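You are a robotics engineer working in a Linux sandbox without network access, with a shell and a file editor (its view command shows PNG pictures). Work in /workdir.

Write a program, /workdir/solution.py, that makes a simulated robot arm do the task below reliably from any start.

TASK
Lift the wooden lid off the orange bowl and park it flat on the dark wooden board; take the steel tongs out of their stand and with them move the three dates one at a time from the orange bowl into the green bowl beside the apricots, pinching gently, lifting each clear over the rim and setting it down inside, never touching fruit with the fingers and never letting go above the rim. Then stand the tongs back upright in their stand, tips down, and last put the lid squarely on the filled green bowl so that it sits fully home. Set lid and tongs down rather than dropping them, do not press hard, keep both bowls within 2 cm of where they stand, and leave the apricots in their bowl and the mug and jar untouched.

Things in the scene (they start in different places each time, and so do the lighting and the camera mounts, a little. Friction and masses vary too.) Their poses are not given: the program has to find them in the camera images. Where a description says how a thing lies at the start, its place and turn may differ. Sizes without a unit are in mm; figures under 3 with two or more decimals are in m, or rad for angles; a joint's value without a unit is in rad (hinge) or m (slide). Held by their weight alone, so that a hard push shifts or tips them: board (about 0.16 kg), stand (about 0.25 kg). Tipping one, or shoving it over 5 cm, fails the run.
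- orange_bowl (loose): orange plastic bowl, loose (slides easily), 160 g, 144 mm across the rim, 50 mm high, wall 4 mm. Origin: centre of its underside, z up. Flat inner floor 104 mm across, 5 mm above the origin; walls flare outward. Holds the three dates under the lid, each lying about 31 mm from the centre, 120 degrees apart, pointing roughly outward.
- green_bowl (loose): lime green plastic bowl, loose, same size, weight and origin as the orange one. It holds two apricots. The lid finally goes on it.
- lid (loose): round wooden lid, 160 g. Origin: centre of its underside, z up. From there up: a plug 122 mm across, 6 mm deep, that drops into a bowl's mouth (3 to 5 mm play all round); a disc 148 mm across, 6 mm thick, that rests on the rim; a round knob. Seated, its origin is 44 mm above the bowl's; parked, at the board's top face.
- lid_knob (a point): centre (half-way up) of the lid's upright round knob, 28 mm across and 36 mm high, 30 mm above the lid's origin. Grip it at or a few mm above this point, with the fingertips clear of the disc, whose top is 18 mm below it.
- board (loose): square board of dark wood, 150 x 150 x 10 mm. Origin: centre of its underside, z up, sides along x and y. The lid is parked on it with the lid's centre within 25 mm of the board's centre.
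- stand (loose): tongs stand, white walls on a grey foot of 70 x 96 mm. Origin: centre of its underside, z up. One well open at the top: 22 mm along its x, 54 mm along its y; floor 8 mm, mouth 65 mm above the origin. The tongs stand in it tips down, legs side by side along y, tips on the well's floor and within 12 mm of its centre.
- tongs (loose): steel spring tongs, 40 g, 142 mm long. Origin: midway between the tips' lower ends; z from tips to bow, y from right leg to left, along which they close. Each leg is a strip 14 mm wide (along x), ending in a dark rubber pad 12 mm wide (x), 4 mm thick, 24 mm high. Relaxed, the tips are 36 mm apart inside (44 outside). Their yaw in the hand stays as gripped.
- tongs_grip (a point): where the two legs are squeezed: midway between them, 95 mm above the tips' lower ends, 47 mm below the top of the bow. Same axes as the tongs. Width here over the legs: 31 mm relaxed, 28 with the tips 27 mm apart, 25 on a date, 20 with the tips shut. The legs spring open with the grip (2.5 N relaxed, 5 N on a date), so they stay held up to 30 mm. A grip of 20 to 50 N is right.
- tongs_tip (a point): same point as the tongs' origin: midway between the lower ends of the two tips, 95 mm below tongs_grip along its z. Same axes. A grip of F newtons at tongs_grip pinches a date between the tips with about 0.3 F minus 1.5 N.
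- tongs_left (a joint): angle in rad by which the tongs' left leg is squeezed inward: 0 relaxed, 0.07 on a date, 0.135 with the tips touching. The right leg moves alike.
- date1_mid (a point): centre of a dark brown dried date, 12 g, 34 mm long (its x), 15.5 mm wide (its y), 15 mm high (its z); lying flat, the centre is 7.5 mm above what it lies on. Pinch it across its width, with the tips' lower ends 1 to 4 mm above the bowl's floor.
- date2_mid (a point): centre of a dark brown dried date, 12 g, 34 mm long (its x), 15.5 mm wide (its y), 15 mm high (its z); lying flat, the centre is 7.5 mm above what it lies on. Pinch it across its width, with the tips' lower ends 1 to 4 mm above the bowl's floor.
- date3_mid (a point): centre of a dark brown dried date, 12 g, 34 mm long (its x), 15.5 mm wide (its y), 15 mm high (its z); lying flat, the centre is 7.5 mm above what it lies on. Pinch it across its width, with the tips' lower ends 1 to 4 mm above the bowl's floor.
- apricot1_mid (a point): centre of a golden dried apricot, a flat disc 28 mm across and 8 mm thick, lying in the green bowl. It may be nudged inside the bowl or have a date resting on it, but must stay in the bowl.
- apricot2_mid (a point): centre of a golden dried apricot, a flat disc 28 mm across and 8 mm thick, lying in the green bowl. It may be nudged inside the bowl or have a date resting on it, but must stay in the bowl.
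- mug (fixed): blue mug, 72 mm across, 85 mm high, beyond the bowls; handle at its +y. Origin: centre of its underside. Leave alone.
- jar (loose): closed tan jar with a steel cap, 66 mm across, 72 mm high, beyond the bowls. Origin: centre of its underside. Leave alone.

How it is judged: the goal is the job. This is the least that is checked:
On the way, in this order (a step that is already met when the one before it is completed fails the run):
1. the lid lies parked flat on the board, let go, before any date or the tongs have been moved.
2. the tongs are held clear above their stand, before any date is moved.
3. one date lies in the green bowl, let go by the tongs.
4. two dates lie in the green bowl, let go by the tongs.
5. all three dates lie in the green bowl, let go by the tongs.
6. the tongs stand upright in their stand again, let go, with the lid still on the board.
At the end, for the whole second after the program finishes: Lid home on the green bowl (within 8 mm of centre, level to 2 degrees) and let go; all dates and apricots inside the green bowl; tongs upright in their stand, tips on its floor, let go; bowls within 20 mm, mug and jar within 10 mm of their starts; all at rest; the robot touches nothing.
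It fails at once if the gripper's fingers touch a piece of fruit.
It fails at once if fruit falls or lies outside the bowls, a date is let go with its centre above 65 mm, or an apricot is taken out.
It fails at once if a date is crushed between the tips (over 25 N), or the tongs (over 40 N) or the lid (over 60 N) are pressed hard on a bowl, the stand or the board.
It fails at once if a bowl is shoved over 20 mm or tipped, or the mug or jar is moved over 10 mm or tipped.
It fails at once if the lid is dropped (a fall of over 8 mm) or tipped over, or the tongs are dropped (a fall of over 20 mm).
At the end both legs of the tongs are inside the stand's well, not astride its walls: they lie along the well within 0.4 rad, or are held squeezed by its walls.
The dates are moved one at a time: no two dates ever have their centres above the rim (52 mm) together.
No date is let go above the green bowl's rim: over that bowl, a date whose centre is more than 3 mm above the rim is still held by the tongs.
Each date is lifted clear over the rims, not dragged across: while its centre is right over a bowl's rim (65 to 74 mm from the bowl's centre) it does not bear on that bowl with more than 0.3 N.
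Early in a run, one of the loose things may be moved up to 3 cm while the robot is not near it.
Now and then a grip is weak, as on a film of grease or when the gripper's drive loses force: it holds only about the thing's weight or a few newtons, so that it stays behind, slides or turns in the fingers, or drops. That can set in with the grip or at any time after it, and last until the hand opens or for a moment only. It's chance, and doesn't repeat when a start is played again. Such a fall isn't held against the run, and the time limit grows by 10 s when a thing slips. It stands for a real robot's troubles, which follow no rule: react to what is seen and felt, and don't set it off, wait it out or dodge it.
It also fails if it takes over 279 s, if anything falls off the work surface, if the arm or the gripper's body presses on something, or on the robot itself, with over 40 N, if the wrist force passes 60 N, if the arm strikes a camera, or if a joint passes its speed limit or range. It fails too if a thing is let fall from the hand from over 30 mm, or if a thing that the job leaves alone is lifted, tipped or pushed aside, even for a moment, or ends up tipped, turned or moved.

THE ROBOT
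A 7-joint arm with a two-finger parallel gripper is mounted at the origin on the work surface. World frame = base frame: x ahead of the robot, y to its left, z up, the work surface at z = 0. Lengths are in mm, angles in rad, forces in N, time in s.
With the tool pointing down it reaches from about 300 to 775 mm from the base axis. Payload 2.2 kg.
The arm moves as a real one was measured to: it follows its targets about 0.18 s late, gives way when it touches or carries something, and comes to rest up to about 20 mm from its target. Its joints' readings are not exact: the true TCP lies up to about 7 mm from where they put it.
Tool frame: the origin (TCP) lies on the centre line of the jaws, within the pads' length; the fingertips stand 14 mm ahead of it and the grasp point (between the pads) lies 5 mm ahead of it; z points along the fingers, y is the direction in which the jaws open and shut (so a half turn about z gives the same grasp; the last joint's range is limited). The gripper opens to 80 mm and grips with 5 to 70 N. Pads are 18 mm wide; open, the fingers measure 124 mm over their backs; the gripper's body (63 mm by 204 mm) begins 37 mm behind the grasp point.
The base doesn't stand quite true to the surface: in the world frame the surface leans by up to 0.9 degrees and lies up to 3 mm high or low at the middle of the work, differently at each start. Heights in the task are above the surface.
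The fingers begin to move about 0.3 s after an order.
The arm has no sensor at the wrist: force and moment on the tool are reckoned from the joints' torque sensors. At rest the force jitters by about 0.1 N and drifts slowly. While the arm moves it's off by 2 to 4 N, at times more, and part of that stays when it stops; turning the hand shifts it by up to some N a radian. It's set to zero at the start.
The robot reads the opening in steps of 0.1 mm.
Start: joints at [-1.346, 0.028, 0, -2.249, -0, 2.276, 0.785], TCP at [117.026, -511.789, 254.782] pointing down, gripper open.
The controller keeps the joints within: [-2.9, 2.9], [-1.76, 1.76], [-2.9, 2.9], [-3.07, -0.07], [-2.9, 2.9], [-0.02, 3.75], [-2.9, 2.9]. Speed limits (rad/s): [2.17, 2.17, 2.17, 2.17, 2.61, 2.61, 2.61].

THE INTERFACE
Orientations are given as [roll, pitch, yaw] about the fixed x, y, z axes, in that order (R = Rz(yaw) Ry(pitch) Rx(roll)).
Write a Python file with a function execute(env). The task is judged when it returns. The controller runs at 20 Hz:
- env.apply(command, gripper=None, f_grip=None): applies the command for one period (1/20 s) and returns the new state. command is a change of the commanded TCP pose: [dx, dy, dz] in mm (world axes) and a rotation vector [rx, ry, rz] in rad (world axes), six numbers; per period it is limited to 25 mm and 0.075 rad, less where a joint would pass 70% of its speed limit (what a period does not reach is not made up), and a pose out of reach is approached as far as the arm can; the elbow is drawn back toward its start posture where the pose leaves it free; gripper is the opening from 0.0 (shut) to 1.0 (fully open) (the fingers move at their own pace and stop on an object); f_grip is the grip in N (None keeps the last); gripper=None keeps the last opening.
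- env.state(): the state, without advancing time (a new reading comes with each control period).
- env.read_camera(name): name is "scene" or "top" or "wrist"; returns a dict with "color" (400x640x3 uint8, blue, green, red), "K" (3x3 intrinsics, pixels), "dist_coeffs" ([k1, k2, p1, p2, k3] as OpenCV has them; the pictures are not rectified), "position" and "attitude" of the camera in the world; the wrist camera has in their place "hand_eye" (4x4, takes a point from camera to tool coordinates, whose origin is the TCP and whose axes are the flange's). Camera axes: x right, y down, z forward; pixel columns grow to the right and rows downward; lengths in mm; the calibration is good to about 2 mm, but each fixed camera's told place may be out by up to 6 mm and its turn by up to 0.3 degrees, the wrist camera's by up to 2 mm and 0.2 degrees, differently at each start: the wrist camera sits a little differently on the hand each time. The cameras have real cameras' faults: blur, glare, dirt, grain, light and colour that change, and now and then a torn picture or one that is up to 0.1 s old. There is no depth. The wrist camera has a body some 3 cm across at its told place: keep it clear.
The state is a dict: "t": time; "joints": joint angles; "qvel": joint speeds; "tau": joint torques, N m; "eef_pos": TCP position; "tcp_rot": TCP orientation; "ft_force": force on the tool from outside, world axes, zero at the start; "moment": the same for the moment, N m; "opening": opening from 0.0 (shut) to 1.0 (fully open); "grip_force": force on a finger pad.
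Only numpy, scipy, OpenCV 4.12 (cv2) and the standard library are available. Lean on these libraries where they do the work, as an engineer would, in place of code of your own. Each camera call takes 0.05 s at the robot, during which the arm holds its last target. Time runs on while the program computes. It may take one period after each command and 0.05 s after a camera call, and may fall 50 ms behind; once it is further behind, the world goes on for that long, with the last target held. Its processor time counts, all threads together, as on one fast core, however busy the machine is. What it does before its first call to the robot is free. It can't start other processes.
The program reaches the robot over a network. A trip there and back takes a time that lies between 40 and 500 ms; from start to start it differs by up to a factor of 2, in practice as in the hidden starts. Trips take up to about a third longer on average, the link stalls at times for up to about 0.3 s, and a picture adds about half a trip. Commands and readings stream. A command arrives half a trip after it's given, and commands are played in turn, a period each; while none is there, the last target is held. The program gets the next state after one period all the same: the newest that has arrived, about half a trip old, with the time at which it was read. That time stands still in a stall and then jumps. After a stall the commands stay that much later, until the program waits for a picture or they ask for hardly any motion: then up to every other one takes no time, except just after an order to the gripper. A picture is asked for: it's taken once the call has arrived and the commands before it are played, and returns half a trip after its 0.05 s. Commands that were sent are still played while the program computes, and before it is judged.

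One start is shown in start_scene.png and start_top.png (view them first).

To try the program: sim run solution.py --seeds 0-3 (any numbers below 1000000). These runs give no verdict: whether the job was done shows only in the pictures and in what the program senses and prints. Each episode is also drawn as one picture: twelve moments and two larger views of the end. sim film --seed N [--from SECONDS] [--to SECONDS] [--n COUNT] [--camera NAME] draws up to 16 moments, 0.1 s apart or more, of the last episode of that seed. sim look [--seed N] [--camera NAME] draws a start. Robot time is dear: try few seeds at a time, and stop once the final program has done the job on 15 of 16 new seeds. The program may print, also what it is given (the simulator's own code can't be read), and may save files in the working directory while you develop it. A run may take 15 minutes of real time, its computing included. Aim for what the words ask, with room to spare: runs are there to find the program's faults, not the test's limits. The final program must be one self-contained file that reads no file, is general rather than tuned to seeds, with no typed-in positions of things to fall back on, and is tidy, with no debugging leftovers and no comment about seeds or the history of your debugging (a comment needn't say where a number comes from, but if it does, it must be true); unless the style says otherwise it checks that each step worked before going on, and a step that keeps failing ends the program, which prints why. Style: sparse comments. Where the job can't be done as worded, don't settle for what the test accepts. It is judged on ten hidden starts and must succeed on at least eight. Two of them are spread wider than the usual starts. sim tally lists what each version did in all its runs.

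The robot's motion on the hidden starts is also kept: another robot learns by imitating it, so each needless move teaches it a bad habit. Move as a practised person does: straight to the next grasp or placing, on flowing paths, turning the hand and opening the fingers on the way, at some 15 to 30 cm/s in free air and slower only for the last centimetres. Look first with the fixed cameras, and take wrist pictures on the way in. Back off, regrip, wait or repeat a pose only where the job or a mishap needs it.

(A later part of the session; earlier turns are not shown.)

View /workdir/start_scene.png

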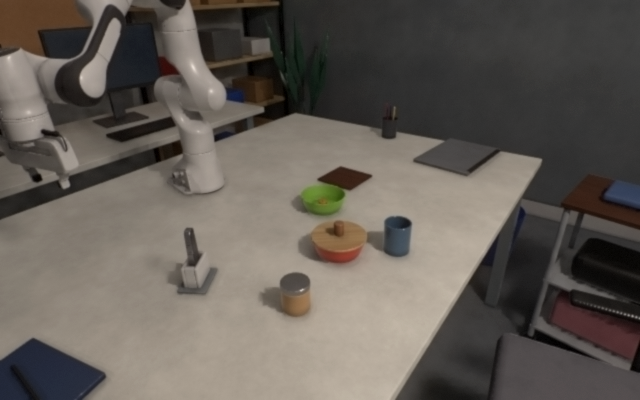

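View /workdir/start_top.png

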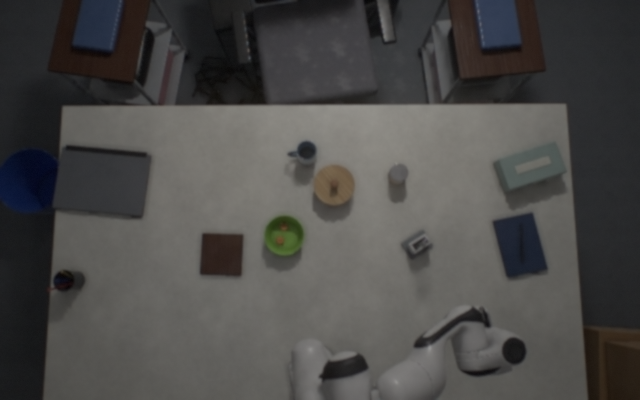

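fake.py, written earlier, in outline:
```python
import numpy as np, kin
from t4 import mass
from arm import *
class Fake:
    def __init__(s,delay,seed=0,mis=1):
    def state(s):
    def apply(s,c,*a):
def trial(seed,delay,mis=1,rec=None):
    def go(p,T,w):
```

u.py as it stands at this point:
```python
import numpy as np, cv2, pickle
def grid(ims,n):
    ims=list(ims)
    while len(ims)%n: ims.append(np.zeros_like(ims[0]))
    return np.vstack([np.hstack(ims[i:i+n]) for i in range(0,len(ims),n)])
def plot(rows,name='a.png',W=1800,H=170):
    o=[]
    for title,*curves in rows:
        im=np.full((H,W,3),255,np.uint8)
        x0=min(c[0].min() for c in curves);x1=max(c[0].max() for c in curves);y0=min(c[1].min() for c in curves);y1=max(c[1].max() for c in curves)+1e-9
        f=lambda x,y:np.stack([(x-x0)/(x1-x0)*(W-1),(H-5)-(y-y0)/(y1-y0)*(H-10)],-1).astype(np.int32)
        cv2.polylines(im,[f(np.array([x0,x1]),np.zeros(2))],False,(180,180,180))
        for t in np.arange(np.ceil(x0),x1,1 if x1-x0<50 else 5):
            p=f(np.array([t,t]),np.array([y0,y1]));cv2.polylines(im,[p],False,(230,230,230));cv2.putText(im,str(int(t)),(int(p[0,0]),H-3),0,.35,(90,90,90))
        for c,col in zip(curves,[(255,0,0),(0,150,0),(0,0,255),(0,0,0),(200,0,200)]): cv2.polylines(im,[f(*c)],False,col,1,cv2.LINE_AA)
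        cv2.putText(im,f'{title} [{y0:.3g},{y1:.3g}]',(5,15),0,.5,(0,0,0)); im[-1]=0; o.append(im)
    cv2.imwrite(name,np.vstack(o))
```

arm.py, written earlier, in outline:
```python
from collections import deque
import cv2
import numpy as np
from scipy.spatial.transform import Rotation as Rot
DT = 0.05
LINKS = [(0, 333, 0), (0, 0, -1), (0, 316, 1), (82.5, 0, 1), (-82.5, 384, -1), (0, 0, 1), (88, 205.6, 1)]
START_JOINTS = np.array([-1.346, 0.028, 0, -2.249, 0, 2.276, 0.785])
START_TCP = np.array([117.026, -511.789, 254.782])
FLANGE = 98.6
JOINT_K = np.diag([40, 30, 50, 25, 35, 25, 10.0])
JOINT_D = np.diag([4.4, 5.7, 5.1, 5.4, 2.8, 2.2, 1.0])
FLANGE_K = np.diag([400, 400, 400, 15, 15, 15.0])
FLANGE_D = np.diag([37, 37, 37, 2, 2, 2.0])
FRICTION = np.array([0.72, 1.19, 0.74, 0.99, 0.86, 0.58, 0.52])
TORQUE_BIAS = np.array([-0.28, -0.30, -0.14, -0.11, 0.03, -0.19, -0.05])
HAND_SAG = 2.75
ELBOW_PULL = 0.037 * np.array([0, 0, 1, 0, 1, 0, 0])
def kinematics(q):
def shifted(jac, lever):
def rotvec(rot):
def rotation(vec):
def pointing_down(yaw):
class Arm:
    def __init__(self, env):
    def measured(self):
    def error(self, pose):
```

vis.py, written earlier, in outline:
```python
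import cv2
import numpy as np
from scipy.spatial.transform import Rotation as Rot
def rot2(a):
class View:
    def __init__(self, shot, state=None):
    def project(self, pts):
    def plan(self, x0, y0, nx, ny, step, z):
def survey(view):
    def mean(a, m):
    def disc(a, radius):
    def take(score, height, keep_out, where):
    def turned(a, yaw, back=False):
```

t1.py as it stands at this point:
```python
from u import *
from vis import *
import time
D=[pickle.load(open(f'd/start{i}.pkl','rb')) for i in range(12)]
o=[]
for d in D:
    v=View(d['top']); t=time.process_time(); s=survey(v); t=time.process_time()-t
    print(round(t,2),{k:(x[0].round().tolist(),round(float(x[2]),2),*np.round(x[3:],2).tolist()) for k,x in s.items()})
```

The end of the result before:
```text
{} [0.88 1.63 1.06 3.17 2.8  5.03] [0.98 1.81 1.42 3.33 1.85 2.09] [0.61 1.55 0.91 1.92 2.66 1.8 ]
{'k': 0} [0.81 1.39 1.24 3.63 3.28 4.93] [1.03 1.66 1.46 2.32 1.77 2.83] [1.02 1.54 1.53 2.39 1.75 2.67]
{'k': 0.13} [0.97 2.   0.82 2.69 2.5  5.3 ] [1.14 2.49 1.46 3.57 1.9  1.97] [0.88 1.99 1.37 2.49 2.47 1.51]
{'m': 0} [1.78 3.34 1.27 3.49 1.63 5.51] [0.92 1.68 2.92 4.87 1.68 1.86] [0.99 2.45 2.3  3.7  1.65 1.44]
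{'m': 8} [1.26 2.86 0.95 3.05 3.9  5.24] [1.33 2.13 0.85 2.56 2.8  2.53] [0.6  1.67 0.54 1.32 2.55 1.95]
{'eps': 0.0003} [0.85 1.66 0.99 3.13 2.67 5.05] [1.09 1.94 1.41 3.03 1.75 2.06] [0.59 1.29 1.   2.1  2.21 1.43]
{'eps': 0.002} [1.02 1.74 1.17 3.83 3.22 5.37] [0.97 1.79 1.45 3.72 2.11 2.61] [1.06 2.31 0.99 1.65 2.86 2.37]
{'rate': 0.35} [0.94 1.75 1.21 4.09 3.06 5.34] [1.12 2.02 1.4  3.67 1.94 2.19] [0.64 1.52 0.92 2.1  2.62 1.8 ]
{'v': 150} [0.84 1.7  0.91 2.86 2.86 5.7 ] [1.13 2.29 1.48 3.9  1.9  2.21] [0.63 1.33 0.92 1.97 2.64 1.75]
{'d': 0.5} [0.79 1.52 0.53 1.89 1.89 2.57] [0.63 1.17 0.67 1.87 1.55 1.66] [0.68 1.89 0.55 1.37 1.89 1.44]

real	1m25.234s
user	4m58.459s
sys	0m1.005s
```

```bash
cd /workdir; export OMP_NUM_THREADS=1 OPENBLAS_NUM_THREADS=1; python3 fake.py "[{'d':.5,'m':3},{'d':.3,'m':3},{'d':.3,'m':1},{'d':0,'m':0},{'d':.65,'m':5},{'d':.65,'m':7},{'d':.5,'m':3,'k':.05},{'d':.5,'m':4,'k':.06,'rate':.4}]"
python3 - <<'E'
from fake import *; from u import *
P.update(d=.5,m=4,k=.06,rate=.4);r=[];trial(1,4,rec=r);r=np.array(r);t=np.arange(len(r))*.05
plot([('err',*[(t,r[:,i]) for i in range(3)]),('errr',*[(t,r[:,i]) for i in range(3,5)]),('cmd',*[(t,r[:,i]) for i in range(6,9)]),('cmdr',*[(t,r[:,i]) for i in range(9,12)])],H=230)
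E
```

View /workdir/a.png

```text
{'d': 0.5, 'm': 3} [0.69 1.25 0.6  2.04 1.55 2.3 ] [0.58 1.1  1.12 2.19 1.29 1.6 ] [0.85 1.9  0.79 1.64 1.89 1.32]
{'d': 0.3, 'm': 3} [0.71 1.55 0.58 1.86 1.51 3.59] [0.54 1.11 1.   1.92 1.22 1.67] [0.83 2.1  0.79 1.52 1.71 1.38]
{'d': 0.3, 'm': 1} [0.95 1.63 0.68 2.14 1.42 3.71] [0.57 1.14 1.51 2.08 1.34 1.73] [1.1  2.05 0.89 1.97 1.83 1.4 ]
{'d': 0, 'm': 0} [1.13 1.98 0.75 2.18 1.53 5.61] [0.75 1.5  1.62 2.22 1.51 1.93] [1.23 2.18 0.81 1.76 1.79 1.55]
{'d': 0.65, 'm': 5} [0.77 1.44 0.61 2.24 2.09 2.19] [0.71 1.29 0.79 2.14 1.63 1.73] [0.58 1.13 0.51 1.2  2.   1.5 ]
{'d': 0.65, 'm': 7} [1.19 2.88 0.63 2.23 2.74 2.96] [0.88 1.49 0.6  1.76 2.11 2.03] [0.38 0.88 0.45 1.17 1.79 1.8 ]
{'d': 0.5, 'm': 3, 'k': 0.05} [0.64 1.19 0.64 2.08 1.59 1.8 ] [0.58 1.14 1.14 2.05 1.3  1.69] [0.9  2.26 0.89 1.63 2.   1.45]
{'d': 0.5, 'm': 4, 'k': 0.06, 'rate': 0.4} [0.67 1.21 0.59 2.01 1.72 2.09] [0.58 0.98 0.88 1.9  1.39 1.71] [0.81 2.19 0.72 1.45 1.92 1.47]
```

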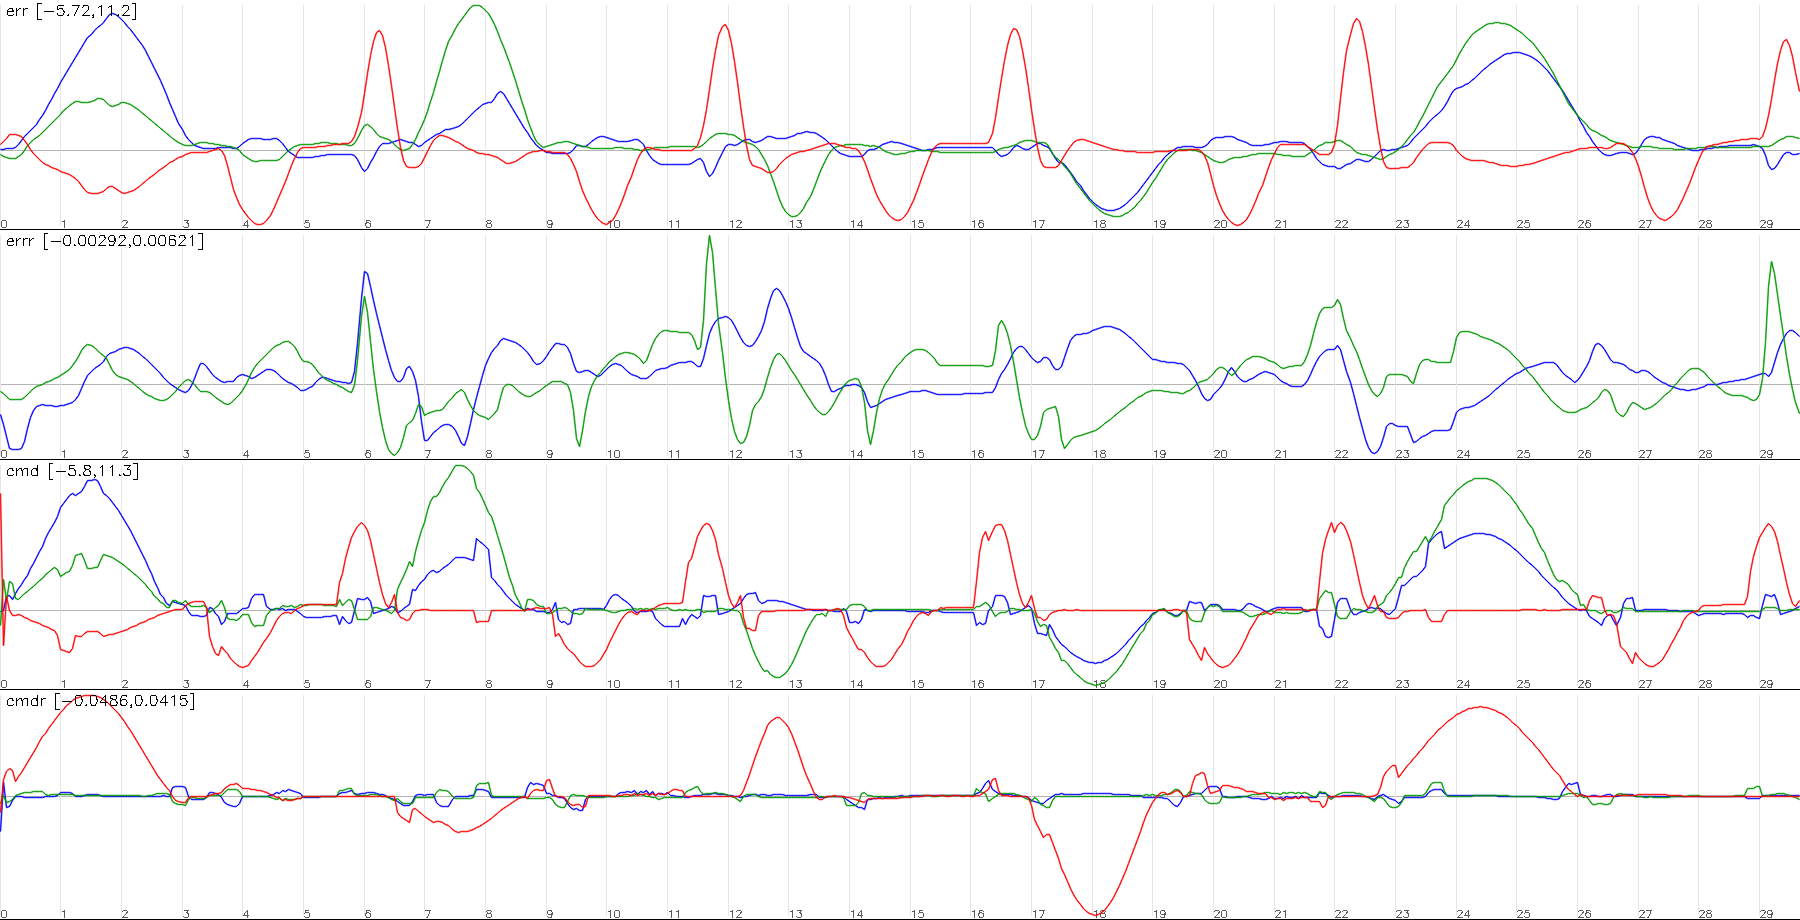

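```bash
cd /workdir; sed -i 's/^P=dict.*/P=dict(v=80,dead=.3,deadr=.003,k=.06,m=5.5,eps=.0007,rate=.4,d=.5)/' arm.py; python3 -c "
from u import *
S,log,pics=pickle.load(open(f'd/p1_1.pkl','rb'))
D=pickle.load(open('d/start2.pkl','rb'))
o=[cv2.resize(cv2.convertScaleAbs(pics[k][1]['color'][90:340,220:420],alpha=1.5),None,fx=4,fy=4,interpolation=cv2.INTER_CUBIC) for k in (0,1)]
cv2.imwrite('a.png',np.hstack(o))
print(pics[1][2])
"
```

View /workdir/a.png

```text
{'t': 7.3167, 'joints': array([ 0.23950519,  0.26098114,  0.1893862 , -2.15595484, -0.087874  ,
        2.39466026,  1.28511169]), 'qvel': array([ 0.06430947, -0.00103013, -0.06392654, -0.00013726,  0.01699246,
        0.00332718,  0.00140278]), 'tau': array([-6.77795470e-01, -3.61494742e+01,  2.97882869e-02,  2.02031222e+01,
        1.25787813e+00,  2.90721022e+00, -6.39014443e-01]), 'eef_pos': array([512.07016205, 231.25248591, 179.23832435]), 'tcp_rot': array([ 3.12487582,  0.00972702, -0.01175691]), 'ft_force': array([-1.86350843,  0.81612946,  0.60064679]), 'moment': array([-0.02805768, -0.07787849, -0.14030816]), 'grip_force': 0.0, 'opening': 1.0006211180124223}
```

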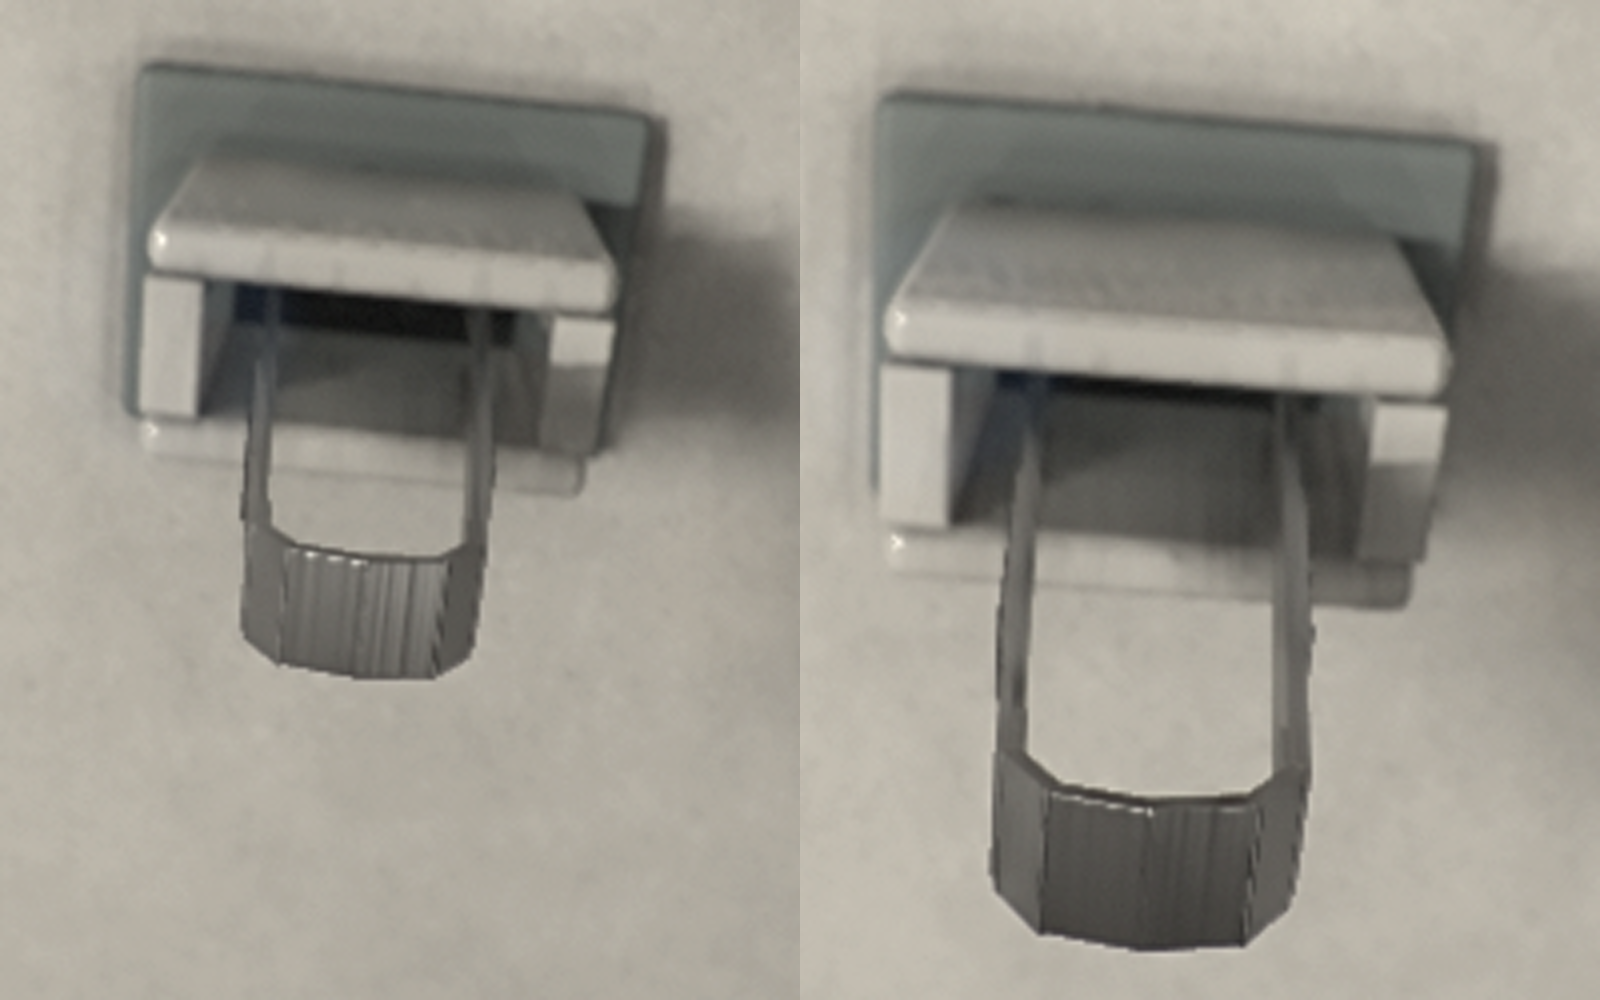

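```bash
cd /workdir; cat > vis.py <<'E'
from arm import *

# ---------------------------------------------------------------- vision


def sample(image, uv):
    flat = np.ascontiguousarray(uv, np.float32).reshape(-1, uv.shape[-2], 2)
    out = cv2.remap(image, flat, None, cv2.INTER_LINEAR, borderMode=cv2.BORDER_REPLICATE)
    return out.reshape(uv.shape[:-1] + image.shape[2:])


def yawed(points, yaw):
    c, s = np.cos(yaw), np.sin(yaw)
    return points @ np.array([[c, s, 0], [-s, c, 0], [0, 0, 1]])


class View:
    """One picture, white-balanced on the table, with its camera's pose."""

    def __init__(self, shot, state):
        self.K, self.dist = np.array(shot["K"], float), np.array(shot["dist_coeffs"], float)
        self.wrist = "hand_eye" in shot
        if self.wrist:
            mount = np.array(shot["hand_eye"])
            self.tcp, self.tool = np.array(state["eef_pos"]), Rot.from_euler("xyz", state["tcp_rot"]).as_matrix()
            self.rot, self.pos = self.tool @ mount[:3, :3], self.tcp + self.tool @ mount[:3, 3]
            self.opening = 80 * state["opening"]
        else:
            self.rot, self.pos = Rot.from_euler("xyz", shot["attitude"]).as_matrix(), np.array(shot["position"])
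        image = shot["color"].astype(np.float32)
        coarse = cv2.resize(image[:300] if self.wrist else image[120:330, 130:480], (32, 20), interpolation=cv2.INTER_AREA)
        coarse = coarse.reshape(-1, 3) + 1
        plain = coarse[np.argsort(np.ptp(coarse, axis=1) / coarse.max(1))[:250]]
        self.image = image / np.median(plain, 0)
        b, g, r = cv2.split(self.image)
        self.grey = (b + g + r) / 3
        self.warm, self.green = r - b, g - (r + b) / 2
        self.shade = np.log(np.maximum(self.grey, 0) + 0.15)

    def project(self, points):
        cam = (points - self.pos) @ self.rot
        depth = np.maximum(cam[..., 2], 1.0)
        x, y = cam[..., 0] / depth, cam[..., 1] / depth
        k1, k2, p1, p2, k3 = self.dist
        r = np.minimum(x * x + y * y, 1.3)
        gain = 1 + r * (k1 + r * (k2 + r * k3))
        u = x * gain + 2 * p1 * x * y + p2 * (r + 2 * x * x)
        v = y * gain + 2 * p2 * x * y + p1 * (r + 2 * y * y)
        return np.stack([self.K[0, 0] * u + self.K[0, 2], self.K[1, 1] * v + self.K[1, 2]], -1)

    def shows(self, uv):
        inside = (uv[..., 0] > 3) & (uv[..., 0] < 636) & (uv[..., 1] > 3) & (uv[..., 1] < 396)
        if self.wrist:
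            inside &= (uv[..., 1] < 304) | (np.abs(uv[..., 0] - self.K[0, 2]) < 3.3 * self.opening / 2 - 8)
        return inside

    def edges(self, model, pose):
        """Pixels of a model's edge points, and their normals toward the side that should be higher."""
        ends = self.project(model(pose))
        along = ends[:, 1] - ends[:, 0]
        along /= np.linalg.norm(along, axis=1, keepdims=True) + 1e-9
        return ends.mean(1), np.stack([along[:, 1], -along[:, 0]], 1)

    def search(self, image, model, pose, spans, blur, contrast):
        """Best pose on a grid. spans maps a pose index to its offsets; the first two entries are swept linearly."""
        smooth = cv2.GaussianBlur(image, (0, 0), blur)
        slope = cv2.merge([cv2.Sobel(smooth, -1, 1, 0), cv2.Sobel(smooth, -1, 0, 1)]) * (blur * 0.31 / contrast)
        (i, di), (j, dj), (k, dk) = spans.items()
        grid = np.stack(np.meshgrid(di, dj), -1).reshape(-1, 2).astype(np.float32)
        axes, best = np.eye(len(pose)), (-9, pose)
        for turn in dk:
            centre = pose + turn * axes[k]
            uv, normal = self.edges(model, centre)
            rates = np.array([self.edges(model, centre + axes[a])[0] - uv for a in (i, j)], np.float32)
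            at = uv.astype(np.float32) + (grid @ rates.reshape(2, -1)).reshape(len(grid), -1, 2)
            found = sample(slope, at)
            score = (np.tanh(found[..., 0] * normal[:, 0] + found[..., 1] * normal[:, 1]) * self.shows(at)).mean(1)
            n = score.argmax()
            if score[n] > best[0]:
                best = score[n], centre + grid[n, 0] * axes[i] + grid[n, 1] * axes[j]
        return best

    def fit(self, image, model, pose, sigma, reach, contrast, prior=None, either=False):
        """Robust least-squares fit of a model's edges. Returns the share of edges that agree, and the pose."""
        smooth = cv2.GaussianBlur(image, (0, 0), 0.9)
        pose = np.array(pose, float)
        prior = pose.copy() if prior is None else prior
        for width in reach:
            uv, normal = self.edges(model, pose)
            offsets = np.arange(-width - 1, width + 1.01, 0.5)
            side = normal[:, None, ::-1] * [1, -1]
            line = uv[:, None] + offsets[:, None] * normal[:, None]
            profile = sum(sample(smooth, line + s * side) for s in (-1.5, 0, 1.5)) / 3
            slope = (profile[:, 4:] - profile[:, :-4]) * (1.7 / contrast)
            offsets = offsets[2:-2]
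            slope = np.abs(slope) if either else slope
            peak = (slope[:, 1:-1] >= slope[:, 2:]) & (slope[:, 1:-1] >= slope[:, :-2])
            merit = peak * np.sqrt(np.maximum(slope[:, 1:-1], 0)) * np.exp(-0.7 * (offsets[1:-1] / width) ** 2)
            n, rows = merit.argmax(1) + 1, np.arange(len(uv))
            a, b, c = slope[rows, n - 1], slope[rows, n], slope[rows, n + 1]
            gap = offsets[n] + 0.25 * np.clip((a - c) / np.minimum(a - 2 * b + c, -1e-6), -1, 1)
            seen = self.shows(uv)
            weight = np.clip(2 * b - 0.5, 0, 1) * (merit.max(1) > 0) * seen
            steps = np.diag(sigma) * 0.01
            jac = np.stack([((self.edges(model, pose + d)[0] - uv) * normal).sum(1) * 100 for d in steps], 1)
            pull, change = (prior - pose) / sigma, np.zeros(len(pose))
            for scale in np.geomspace(width, max(0.6, width / 5), 5):
                w = weight / (1 + ((gap - jac @ change) / scale) ** 2) ** 2
                change = np.linalg.solve(jac.T @ (w[:, None] * jac) + np.eye(len(pose)), jac.T @ (w * gap) + pull)
            pose += change * sigma
        agree = (np.abs(gap - jac @ change) < 1.5) * weight
        return agree.sum() / max(seen.sum(), len(uv) / 3), pose


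# Edge models are arrays of short segments; seen from above, the higher image value is on a segment's left.

def line(a, b, n, trim=0.08):
    ticks = np.linspace(trim, 1 - trim, n + 1)[:, None]
    points = np.array(a, float) * (1 - ticks) + np.array(b, float) * ticks
    return np.stack([points[:-1], points[1:]], 1)


def rectangle(hx, hy, z, pitch):
    corners = np.array([[hx, -hy, z], [hx, hy, z], [-hx, hy, z], [-hx, -hy, z], [hx, -hy, z]])
    return np.concatenate([line(a, b, int(np.linalg.norm(b - a) / pitch)) for a, b in zip(corners, corners[1:])])


def circle(radius, z, n=96):
    angles = np.linspace(0, 2 * np.pi, n, endpoint=False)[:, None] + [-0.01, 0.01]
    return np.stack([radius * np.cos(angles), radius * np.sin(angles), np.full(angles.shape, z)], -1)


def placed(shape):
    return lambda pose: yawed(shape, pose[3] if len(pose) > 3 else 0) + pose[:3]


def standing_tongs_shape():
    outer = [(-13.2, 133), (-9.4, 139.6), (0, 142), (9.4, 139.6), (13.2, 133)]
    inner = [(-11.2, 132.5), (-8.2, 138), (0, 140), (8.2, 138), (11.2, 132.5)]
    far = [line((-7, *a), (-7, *b), 4) for a, b in zip(outer, outer[1:])]
    near = [line((7, *b), (7, *a), 4) for a, b in zip(inner, inner[1:])]
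    sides = [line((-7, 13.2, 133), (7, 13.2, 133), 4), line((7, -13.2, 133), (-7, -13.2, 133), 4),
             line((7, 13.2, 133), (7, 15.2, 100), 4), line((7, -15.2, 100), (7, -13.2, 133), 4),
             line((-7, 13.6, 92), (-7, 11.9, 118), 4)[:, ::-1], line((-7, -11.9, 118), (-7, -13.6, 92), 4)[:, ::-1]]
    return np.concatenate(far + near + sides)


LID = placed(circle(74, 12))
RIM = placed(circle(72, 50))
BOARD = placed(rectangle(75, 75, 8, 10)[:, ::-1])
STAND = placed(np.concatenate([rectangle(11, 27, 65, 4)[:, ::-1], rectangle(35, 48, 6, 5)[:, ::-1],
                               line((19, 35, 64), (-19, 35, 64), 8), line((-19, -35, 64), (19, -35, 64), 8)]))
STANDING_TONGS = placed(standing_tongs_shape())


def span(half, step):
    return np.arange(-round(half / step), round(half / step) + 1) * step


def survey(view, joints):
    """Rough poses of everything from the overhead picture."""
    step, height = 6.0, 45.0
    gx, gy = np.meshgrid(np.arange(60, 930, step), np.arange(-780, 780, step), indexing="ij")
    uv = view.project(np.stack([gx, gy, np.full(gx.shape, height)], -1))
    plan = sample(cv2.GaussianBlur(view.image, (0, 0), 0.7), uv)
    coarse = np.clip(cv2.resize(plan, None, fx=1 / 3, fy=1 / 3, interpolation=cv2.INTER_AREA) * 120, 0, 255)
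    plan /= (cv2.resize(cv2.medianBlur(coarse.astype(np.uint8), 25).astype(np.float32), gx.shape[::-1]) + 1) / 120
    b, g, r = cv2.split(plan)
    grey = (b + g + r) / 3
    free = (np.hypot(gx, gy) > 290) & (np.hypot(gx, gy) < 790) & (np.abs(np.arctan2(gy, gx)) < 1.25)
    for along in np.linspace(0, 1, 12):
        for z in (300, 450, 600):
            free &= np.linalg.norm(uv - view.project(np.r_[kinematics(joints)[0][:2] * along, z]), axis=-1) > 25
    radii = np.hypot(*np.meshgrid(span(120, step), span(120, step)))

    def blob(image, inner, outer):
        core, ring = radii < inner, (radii > outer) & (radii < outer + 16)
        return cv2.filter2D(image, -1, (core / core.sum() - ring / ring.sum()).astype(np.float32))

    def peaks(score, z, count, where):
        score = np.where(where, score, -9)
        for _ in range(count):
            n = np.unravel_index(score.argmax(), score.shape)
            score[np.hypot(gx - gx[n], gy - gy[n]) < 60] = -9
            ray = np.array([gx[n], gy[n], height]) - view.pos
            yield np.r_[(view.pos + ray * (z - view.pos[2]) / ray[2])[:2], 0]

    def claim(pose, radius):
        free[np.hypot(gx - pose[0], gy - pose[1]) < radius] = False
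        return pose

    def best_of(model, starts, turns, reach, contrast):
        grid = {0: span(reach, 3), 1: span(reach, 3), 3: turns}
        return sorted((view.search(view.shade, model, np.r_[s, 0], grid, 0.8, contrast) for s in starts),
                  key=lambda found: -found[0])

    things = {"green": claim(next(peaks(blob(g - (r + b) / 2 - np.abs(r - b) / 4, 70, 72), 45, 1, free)), 110)}
    x = best_of(BOARD, peaks(-blob(grey, 72, 100), 10, 3, free), span(0.75, 0.11), 15, 0.2); print('board',[round(float(a[0]),2) for a in x],end=' ')
    things["board"] = claim(x[0][1], 110)
    things["lid"] = claim(next(peaks(blob(r - b, 72, 76), 56, 1, free)), 110) + [0, 0, 44]
    things["mug"] = claim(next(peaks(blob((b - r) / (grey + 0.3), 36, 40), 60, 1, (gx > 400) & (np.abs(gy) < 450))), 65)
    detail = np.abs(grey - cv2.GaussianBlur(grey, (0, 0), 1.5))
    x = best_of(STAND, peaks(blob(detail, 42, 65), 45, 4, free), span(1.5, 0.13), 15, 0.2); print('stand',[round(float(a[0]),2) for a in x],end=' ')
    things["stand"] = x[0][1]
    return things
E
cat >> u.py <<'E'
def draw(v,items,crop=None,z=2):
    im=cv2.resize(np.clip(v.image*150,0,255).astype(np.uint8),None,fx=z,fy=z,interpolation=cv2.INTER_CUBIC)
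    for (m,p),col in zip(items,[(0,0,255),(255,0,0),(0,255,255),(255,0,255),(255,255,0)]*3):
        uv,n=v.edges(m,np.array(p,float))
        for a,b in zip((uv+.5)*z-.5,n):
            if np.abs(a).max()<1e4:
                cv2.line(im,tuple(np.round(a).astype(int)),tuple(np.round(a+b*3).astype(int)),(255,255,255),1); cv2.circle(im,tuple(np.round(a).astype(int)),1,col,-1)
    return im if crop is None else im[crop[0]*z:crop[1]*z,crop[2]*z:crop[3]*z]
E
cat > t1.py <<'E'
from u import *
from vis import *
import time
cv2.setNumThreads(1)
D=[pickle.load(open(f'd/start{i}.pkl','rb')) for i in range(12)]
o=[]
for d in D:
    t=time.process_time(); v=View(d['top'],None); s=survey(v,START_JOINTS); t=time.process_time()-t
    print(round(t,2),{k:x.round(1).tolist() for k,x in s.items()})
    o.append(draw(v,[(LID,s['lid']),(RIM,s['green']),(BOARD,s['board']),(STAND,s['stand'])],(120,290,170,470)))
cv2.imwrite('a.png',grid(o,3))
np.set_printoptions(precision=2,suppress=True)
S,log,pics=pickle.load(open(f'd/p1_1.pkl','rb'));o=[]
for n,c,s,k in pics[:2]:
    v=View(c,s);t=time.process_time()
    sc,p=v.search(v.shade,STAND,np.r_[S['stand'][0],0,0],{0:span(45,2.5),1:span(45,2.5),3:span(.3,.075)},2.5,.3);print(sc,p)
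    sc,p=v.fit(v.shade,STAND,p,[10,10,6,.2],(6,4,3),.15);print(sc,p)
    sc,q=v.search(v.shade,STANDING_TONGS,p+[0,0,8,0],{0:span(15,1),1:span(9,1),3:span(.21,.07)},1.5,.3);print(sc,q)
    sc,q=v.fit(v.shade,STANDING_TONGS,q,[10,10,.01,.2],(5,3,3),.15);print(sc,q,time.process_time()-t)
    o.append(draw(v,[(STAND,p),(STANDING_TONGS,q)],(90,340,220,420),4))
cv2.imwrite('b.png',np.hstack(o))
E
export OMP_NUM_THREADS=1 OPENBLAS_NUM_THREADS=1;python3 t1.py
```

View /workdir/b.png

```text
board [0.86, 0.25, 0.17] stand [0.64, 0.3, 0.28, 0.26] 0.51 {'green': [522.0, -432.0, 0.0], 'board': [593.9, 186.8, 0.0, 0.0], 'lid': [574.2, -41.9, 44.0], 'mug': [722.4, -65.7, 0.0], 'stand': [450.0, 351.0, 0.0, 0.9]}
board [0.55, 0.25, 0.18] stand [0.5, 0.37, 0.29, 0.29] 0.53 {'green': [564.0, -384.0, 0.0], 'board': [608.7, 77.1, 0.0, -0.3], 'lid': [353.6, 357.7, 44.0], 'mug': [770.2, 41.3, 0.0], 'stand': [522.0, -189.0, 0.0, -0.5]}
board [0.92, 0.54, 0.23] stand [0.58, 0.36, 0.35, 0.18] 0.34 {'green': [468.0, 168.0, 0.0], 'board': [529.2, 360.7, 0.0, 0.2], 'lid': [598.3, -47.8, 44.0], 'mug': [746.5, 59.4, 0.0], 'stand': [540.0, -399.0, 0.0, 0.0]}
board [0.95, 0.24, 0.24] stand [0.44, 0.38, 0.34, 0.3] 0.33 {'green': [378.0, -294.0, 0.0], 'board': [663.9, 198.9, 0.0, -0.2], 'lid': [568.3, -203.0, 44.0], 'mug': [698.7, 11.7, 0.0], 'stand': [513.0, 240.0, 0.0, -0.1]}
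board [0.93, 0.35, 0.17] stand [0.5, 0.35, 0.35, 0.17] 0.31 {'green': [510.0, -426.0, 0.0], 'board': [358.3, 412.9, 0.0, -0.2], 'lid': [657.9, -137.4, 44.0], 'mug': [734.5, 29.6, 0.0], 'stand': [636.0, 216.0, 0.0, -0.3]}
board [0.93, 0.36, 0.19] stand [0.52, 0.45, 0.41, 0.16] 0.32 {'green': [426.0, -402.0, 0.0], 'board': [485.9, -152.0, 0.0, -0.1], 'lid': [598.5, 166.8, 44.0], 'mug': [752.7, 11.6, 0.0], 'stand': [537.0, 396.0, 0.0, 0.4]}
board [0.94, 0.34, 0.22] stand [0.6, 0.36, 0.32, 0.3] 0.31 {'green': [504.0, 390.0, 0.0], 'board': [505.1, -393.4, 0.0, -0.1], 'lid': [455.0, 154.9, 44.0], 'mug': [734.4, 17.6, 0.0], 'stand': [594.0, -120.0, 0.0, 0.5]}
board [0.94, 0.34, 0.29] stand [0.58, 0.36, 0.25, 0.24] 0.31 {'green': [378.0, 408.0, 0.0], 'board': [539.1, -215.9, 0.0, -0.2], 'lid': [454.8, 125.0, 44.0], 'mug': [746.1, 11.5, 0.0], 'stand': [447.0, -429.0, 0.0, -0.3]}
board [0.98, 0.41, 0.28] stand [0.61, 0.43, 0.24, 0.18] 0.33 {'green': [456.0, -420.0, 0.0], 'board': [486.0, -170.9, 0.0, 0.2], 'lid': [562.6, 17.9, 44.0], 'mug': [710.9, -17.9, 0.0], 'stand': [459.0, 399.0, 0.0, 0.0]}
board [0.93, 0.27, 0.17] stand [0.53, 0.34, 0.33, 0.15] 0.33 {'green': [546.0, 294.0, 0.0], 'board': [430.9, 83.2, 0.0, -0.2], 'lid': [622.3, -0.2, 44.0], 'mug': [782.5, -12.2, 0.0], 'stand': [453.0, -399.0, 0.0, 0.3]}
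board [0.85, 0.19, 0.15] stand [0.53, 0.39, 0.32, 0.31] 0.32 {'green': [450.0, -258.0, 0.0], 'board': [361.1, 244.5, 0.0, 0.1], 'lid': [586.4, 178.9, 44.0], 'mug': [716.7, -6.0, 0.0], 'stand': [549.0, -45.0, 0.0, 0.5]}
board [0.78, 0.28, 0.19] stand [0.23, 0.22, 0.13, 0.12] 0.33 {'green': [504.0, 102.0, 0.0], 'board': [673.1, -5.8, 0.0, -0.3], 'lid': [466.9, 340.0, 44.0], 'mug': [841.5, 29.6, 0.0], 'stand': [372.0, -399.0, 0.0, 0.0]}
0.5217344572387693 [514.98 236.25   0.    -0.07]
0.7529683517197431 [515.14 235.4    8.99  -0.1 ]
0.5787055516386703 [514.14 236.4   16.99  -0.17]
0.7356786727905273 [514.03 236.14  16.99  -0.14] 0.1385689069999998
0.35803793629940805 [512.48 238.75   0.    -0.15]
0.5960240768173993 [514.71 236.3    8.68  -0.1 ]
0.6068257208052678 [513.71 237.3   16.68  -0.17]
0.5142686707632882 [514.24 237.09  16.68  -0.14] 0.10353344499999917
```

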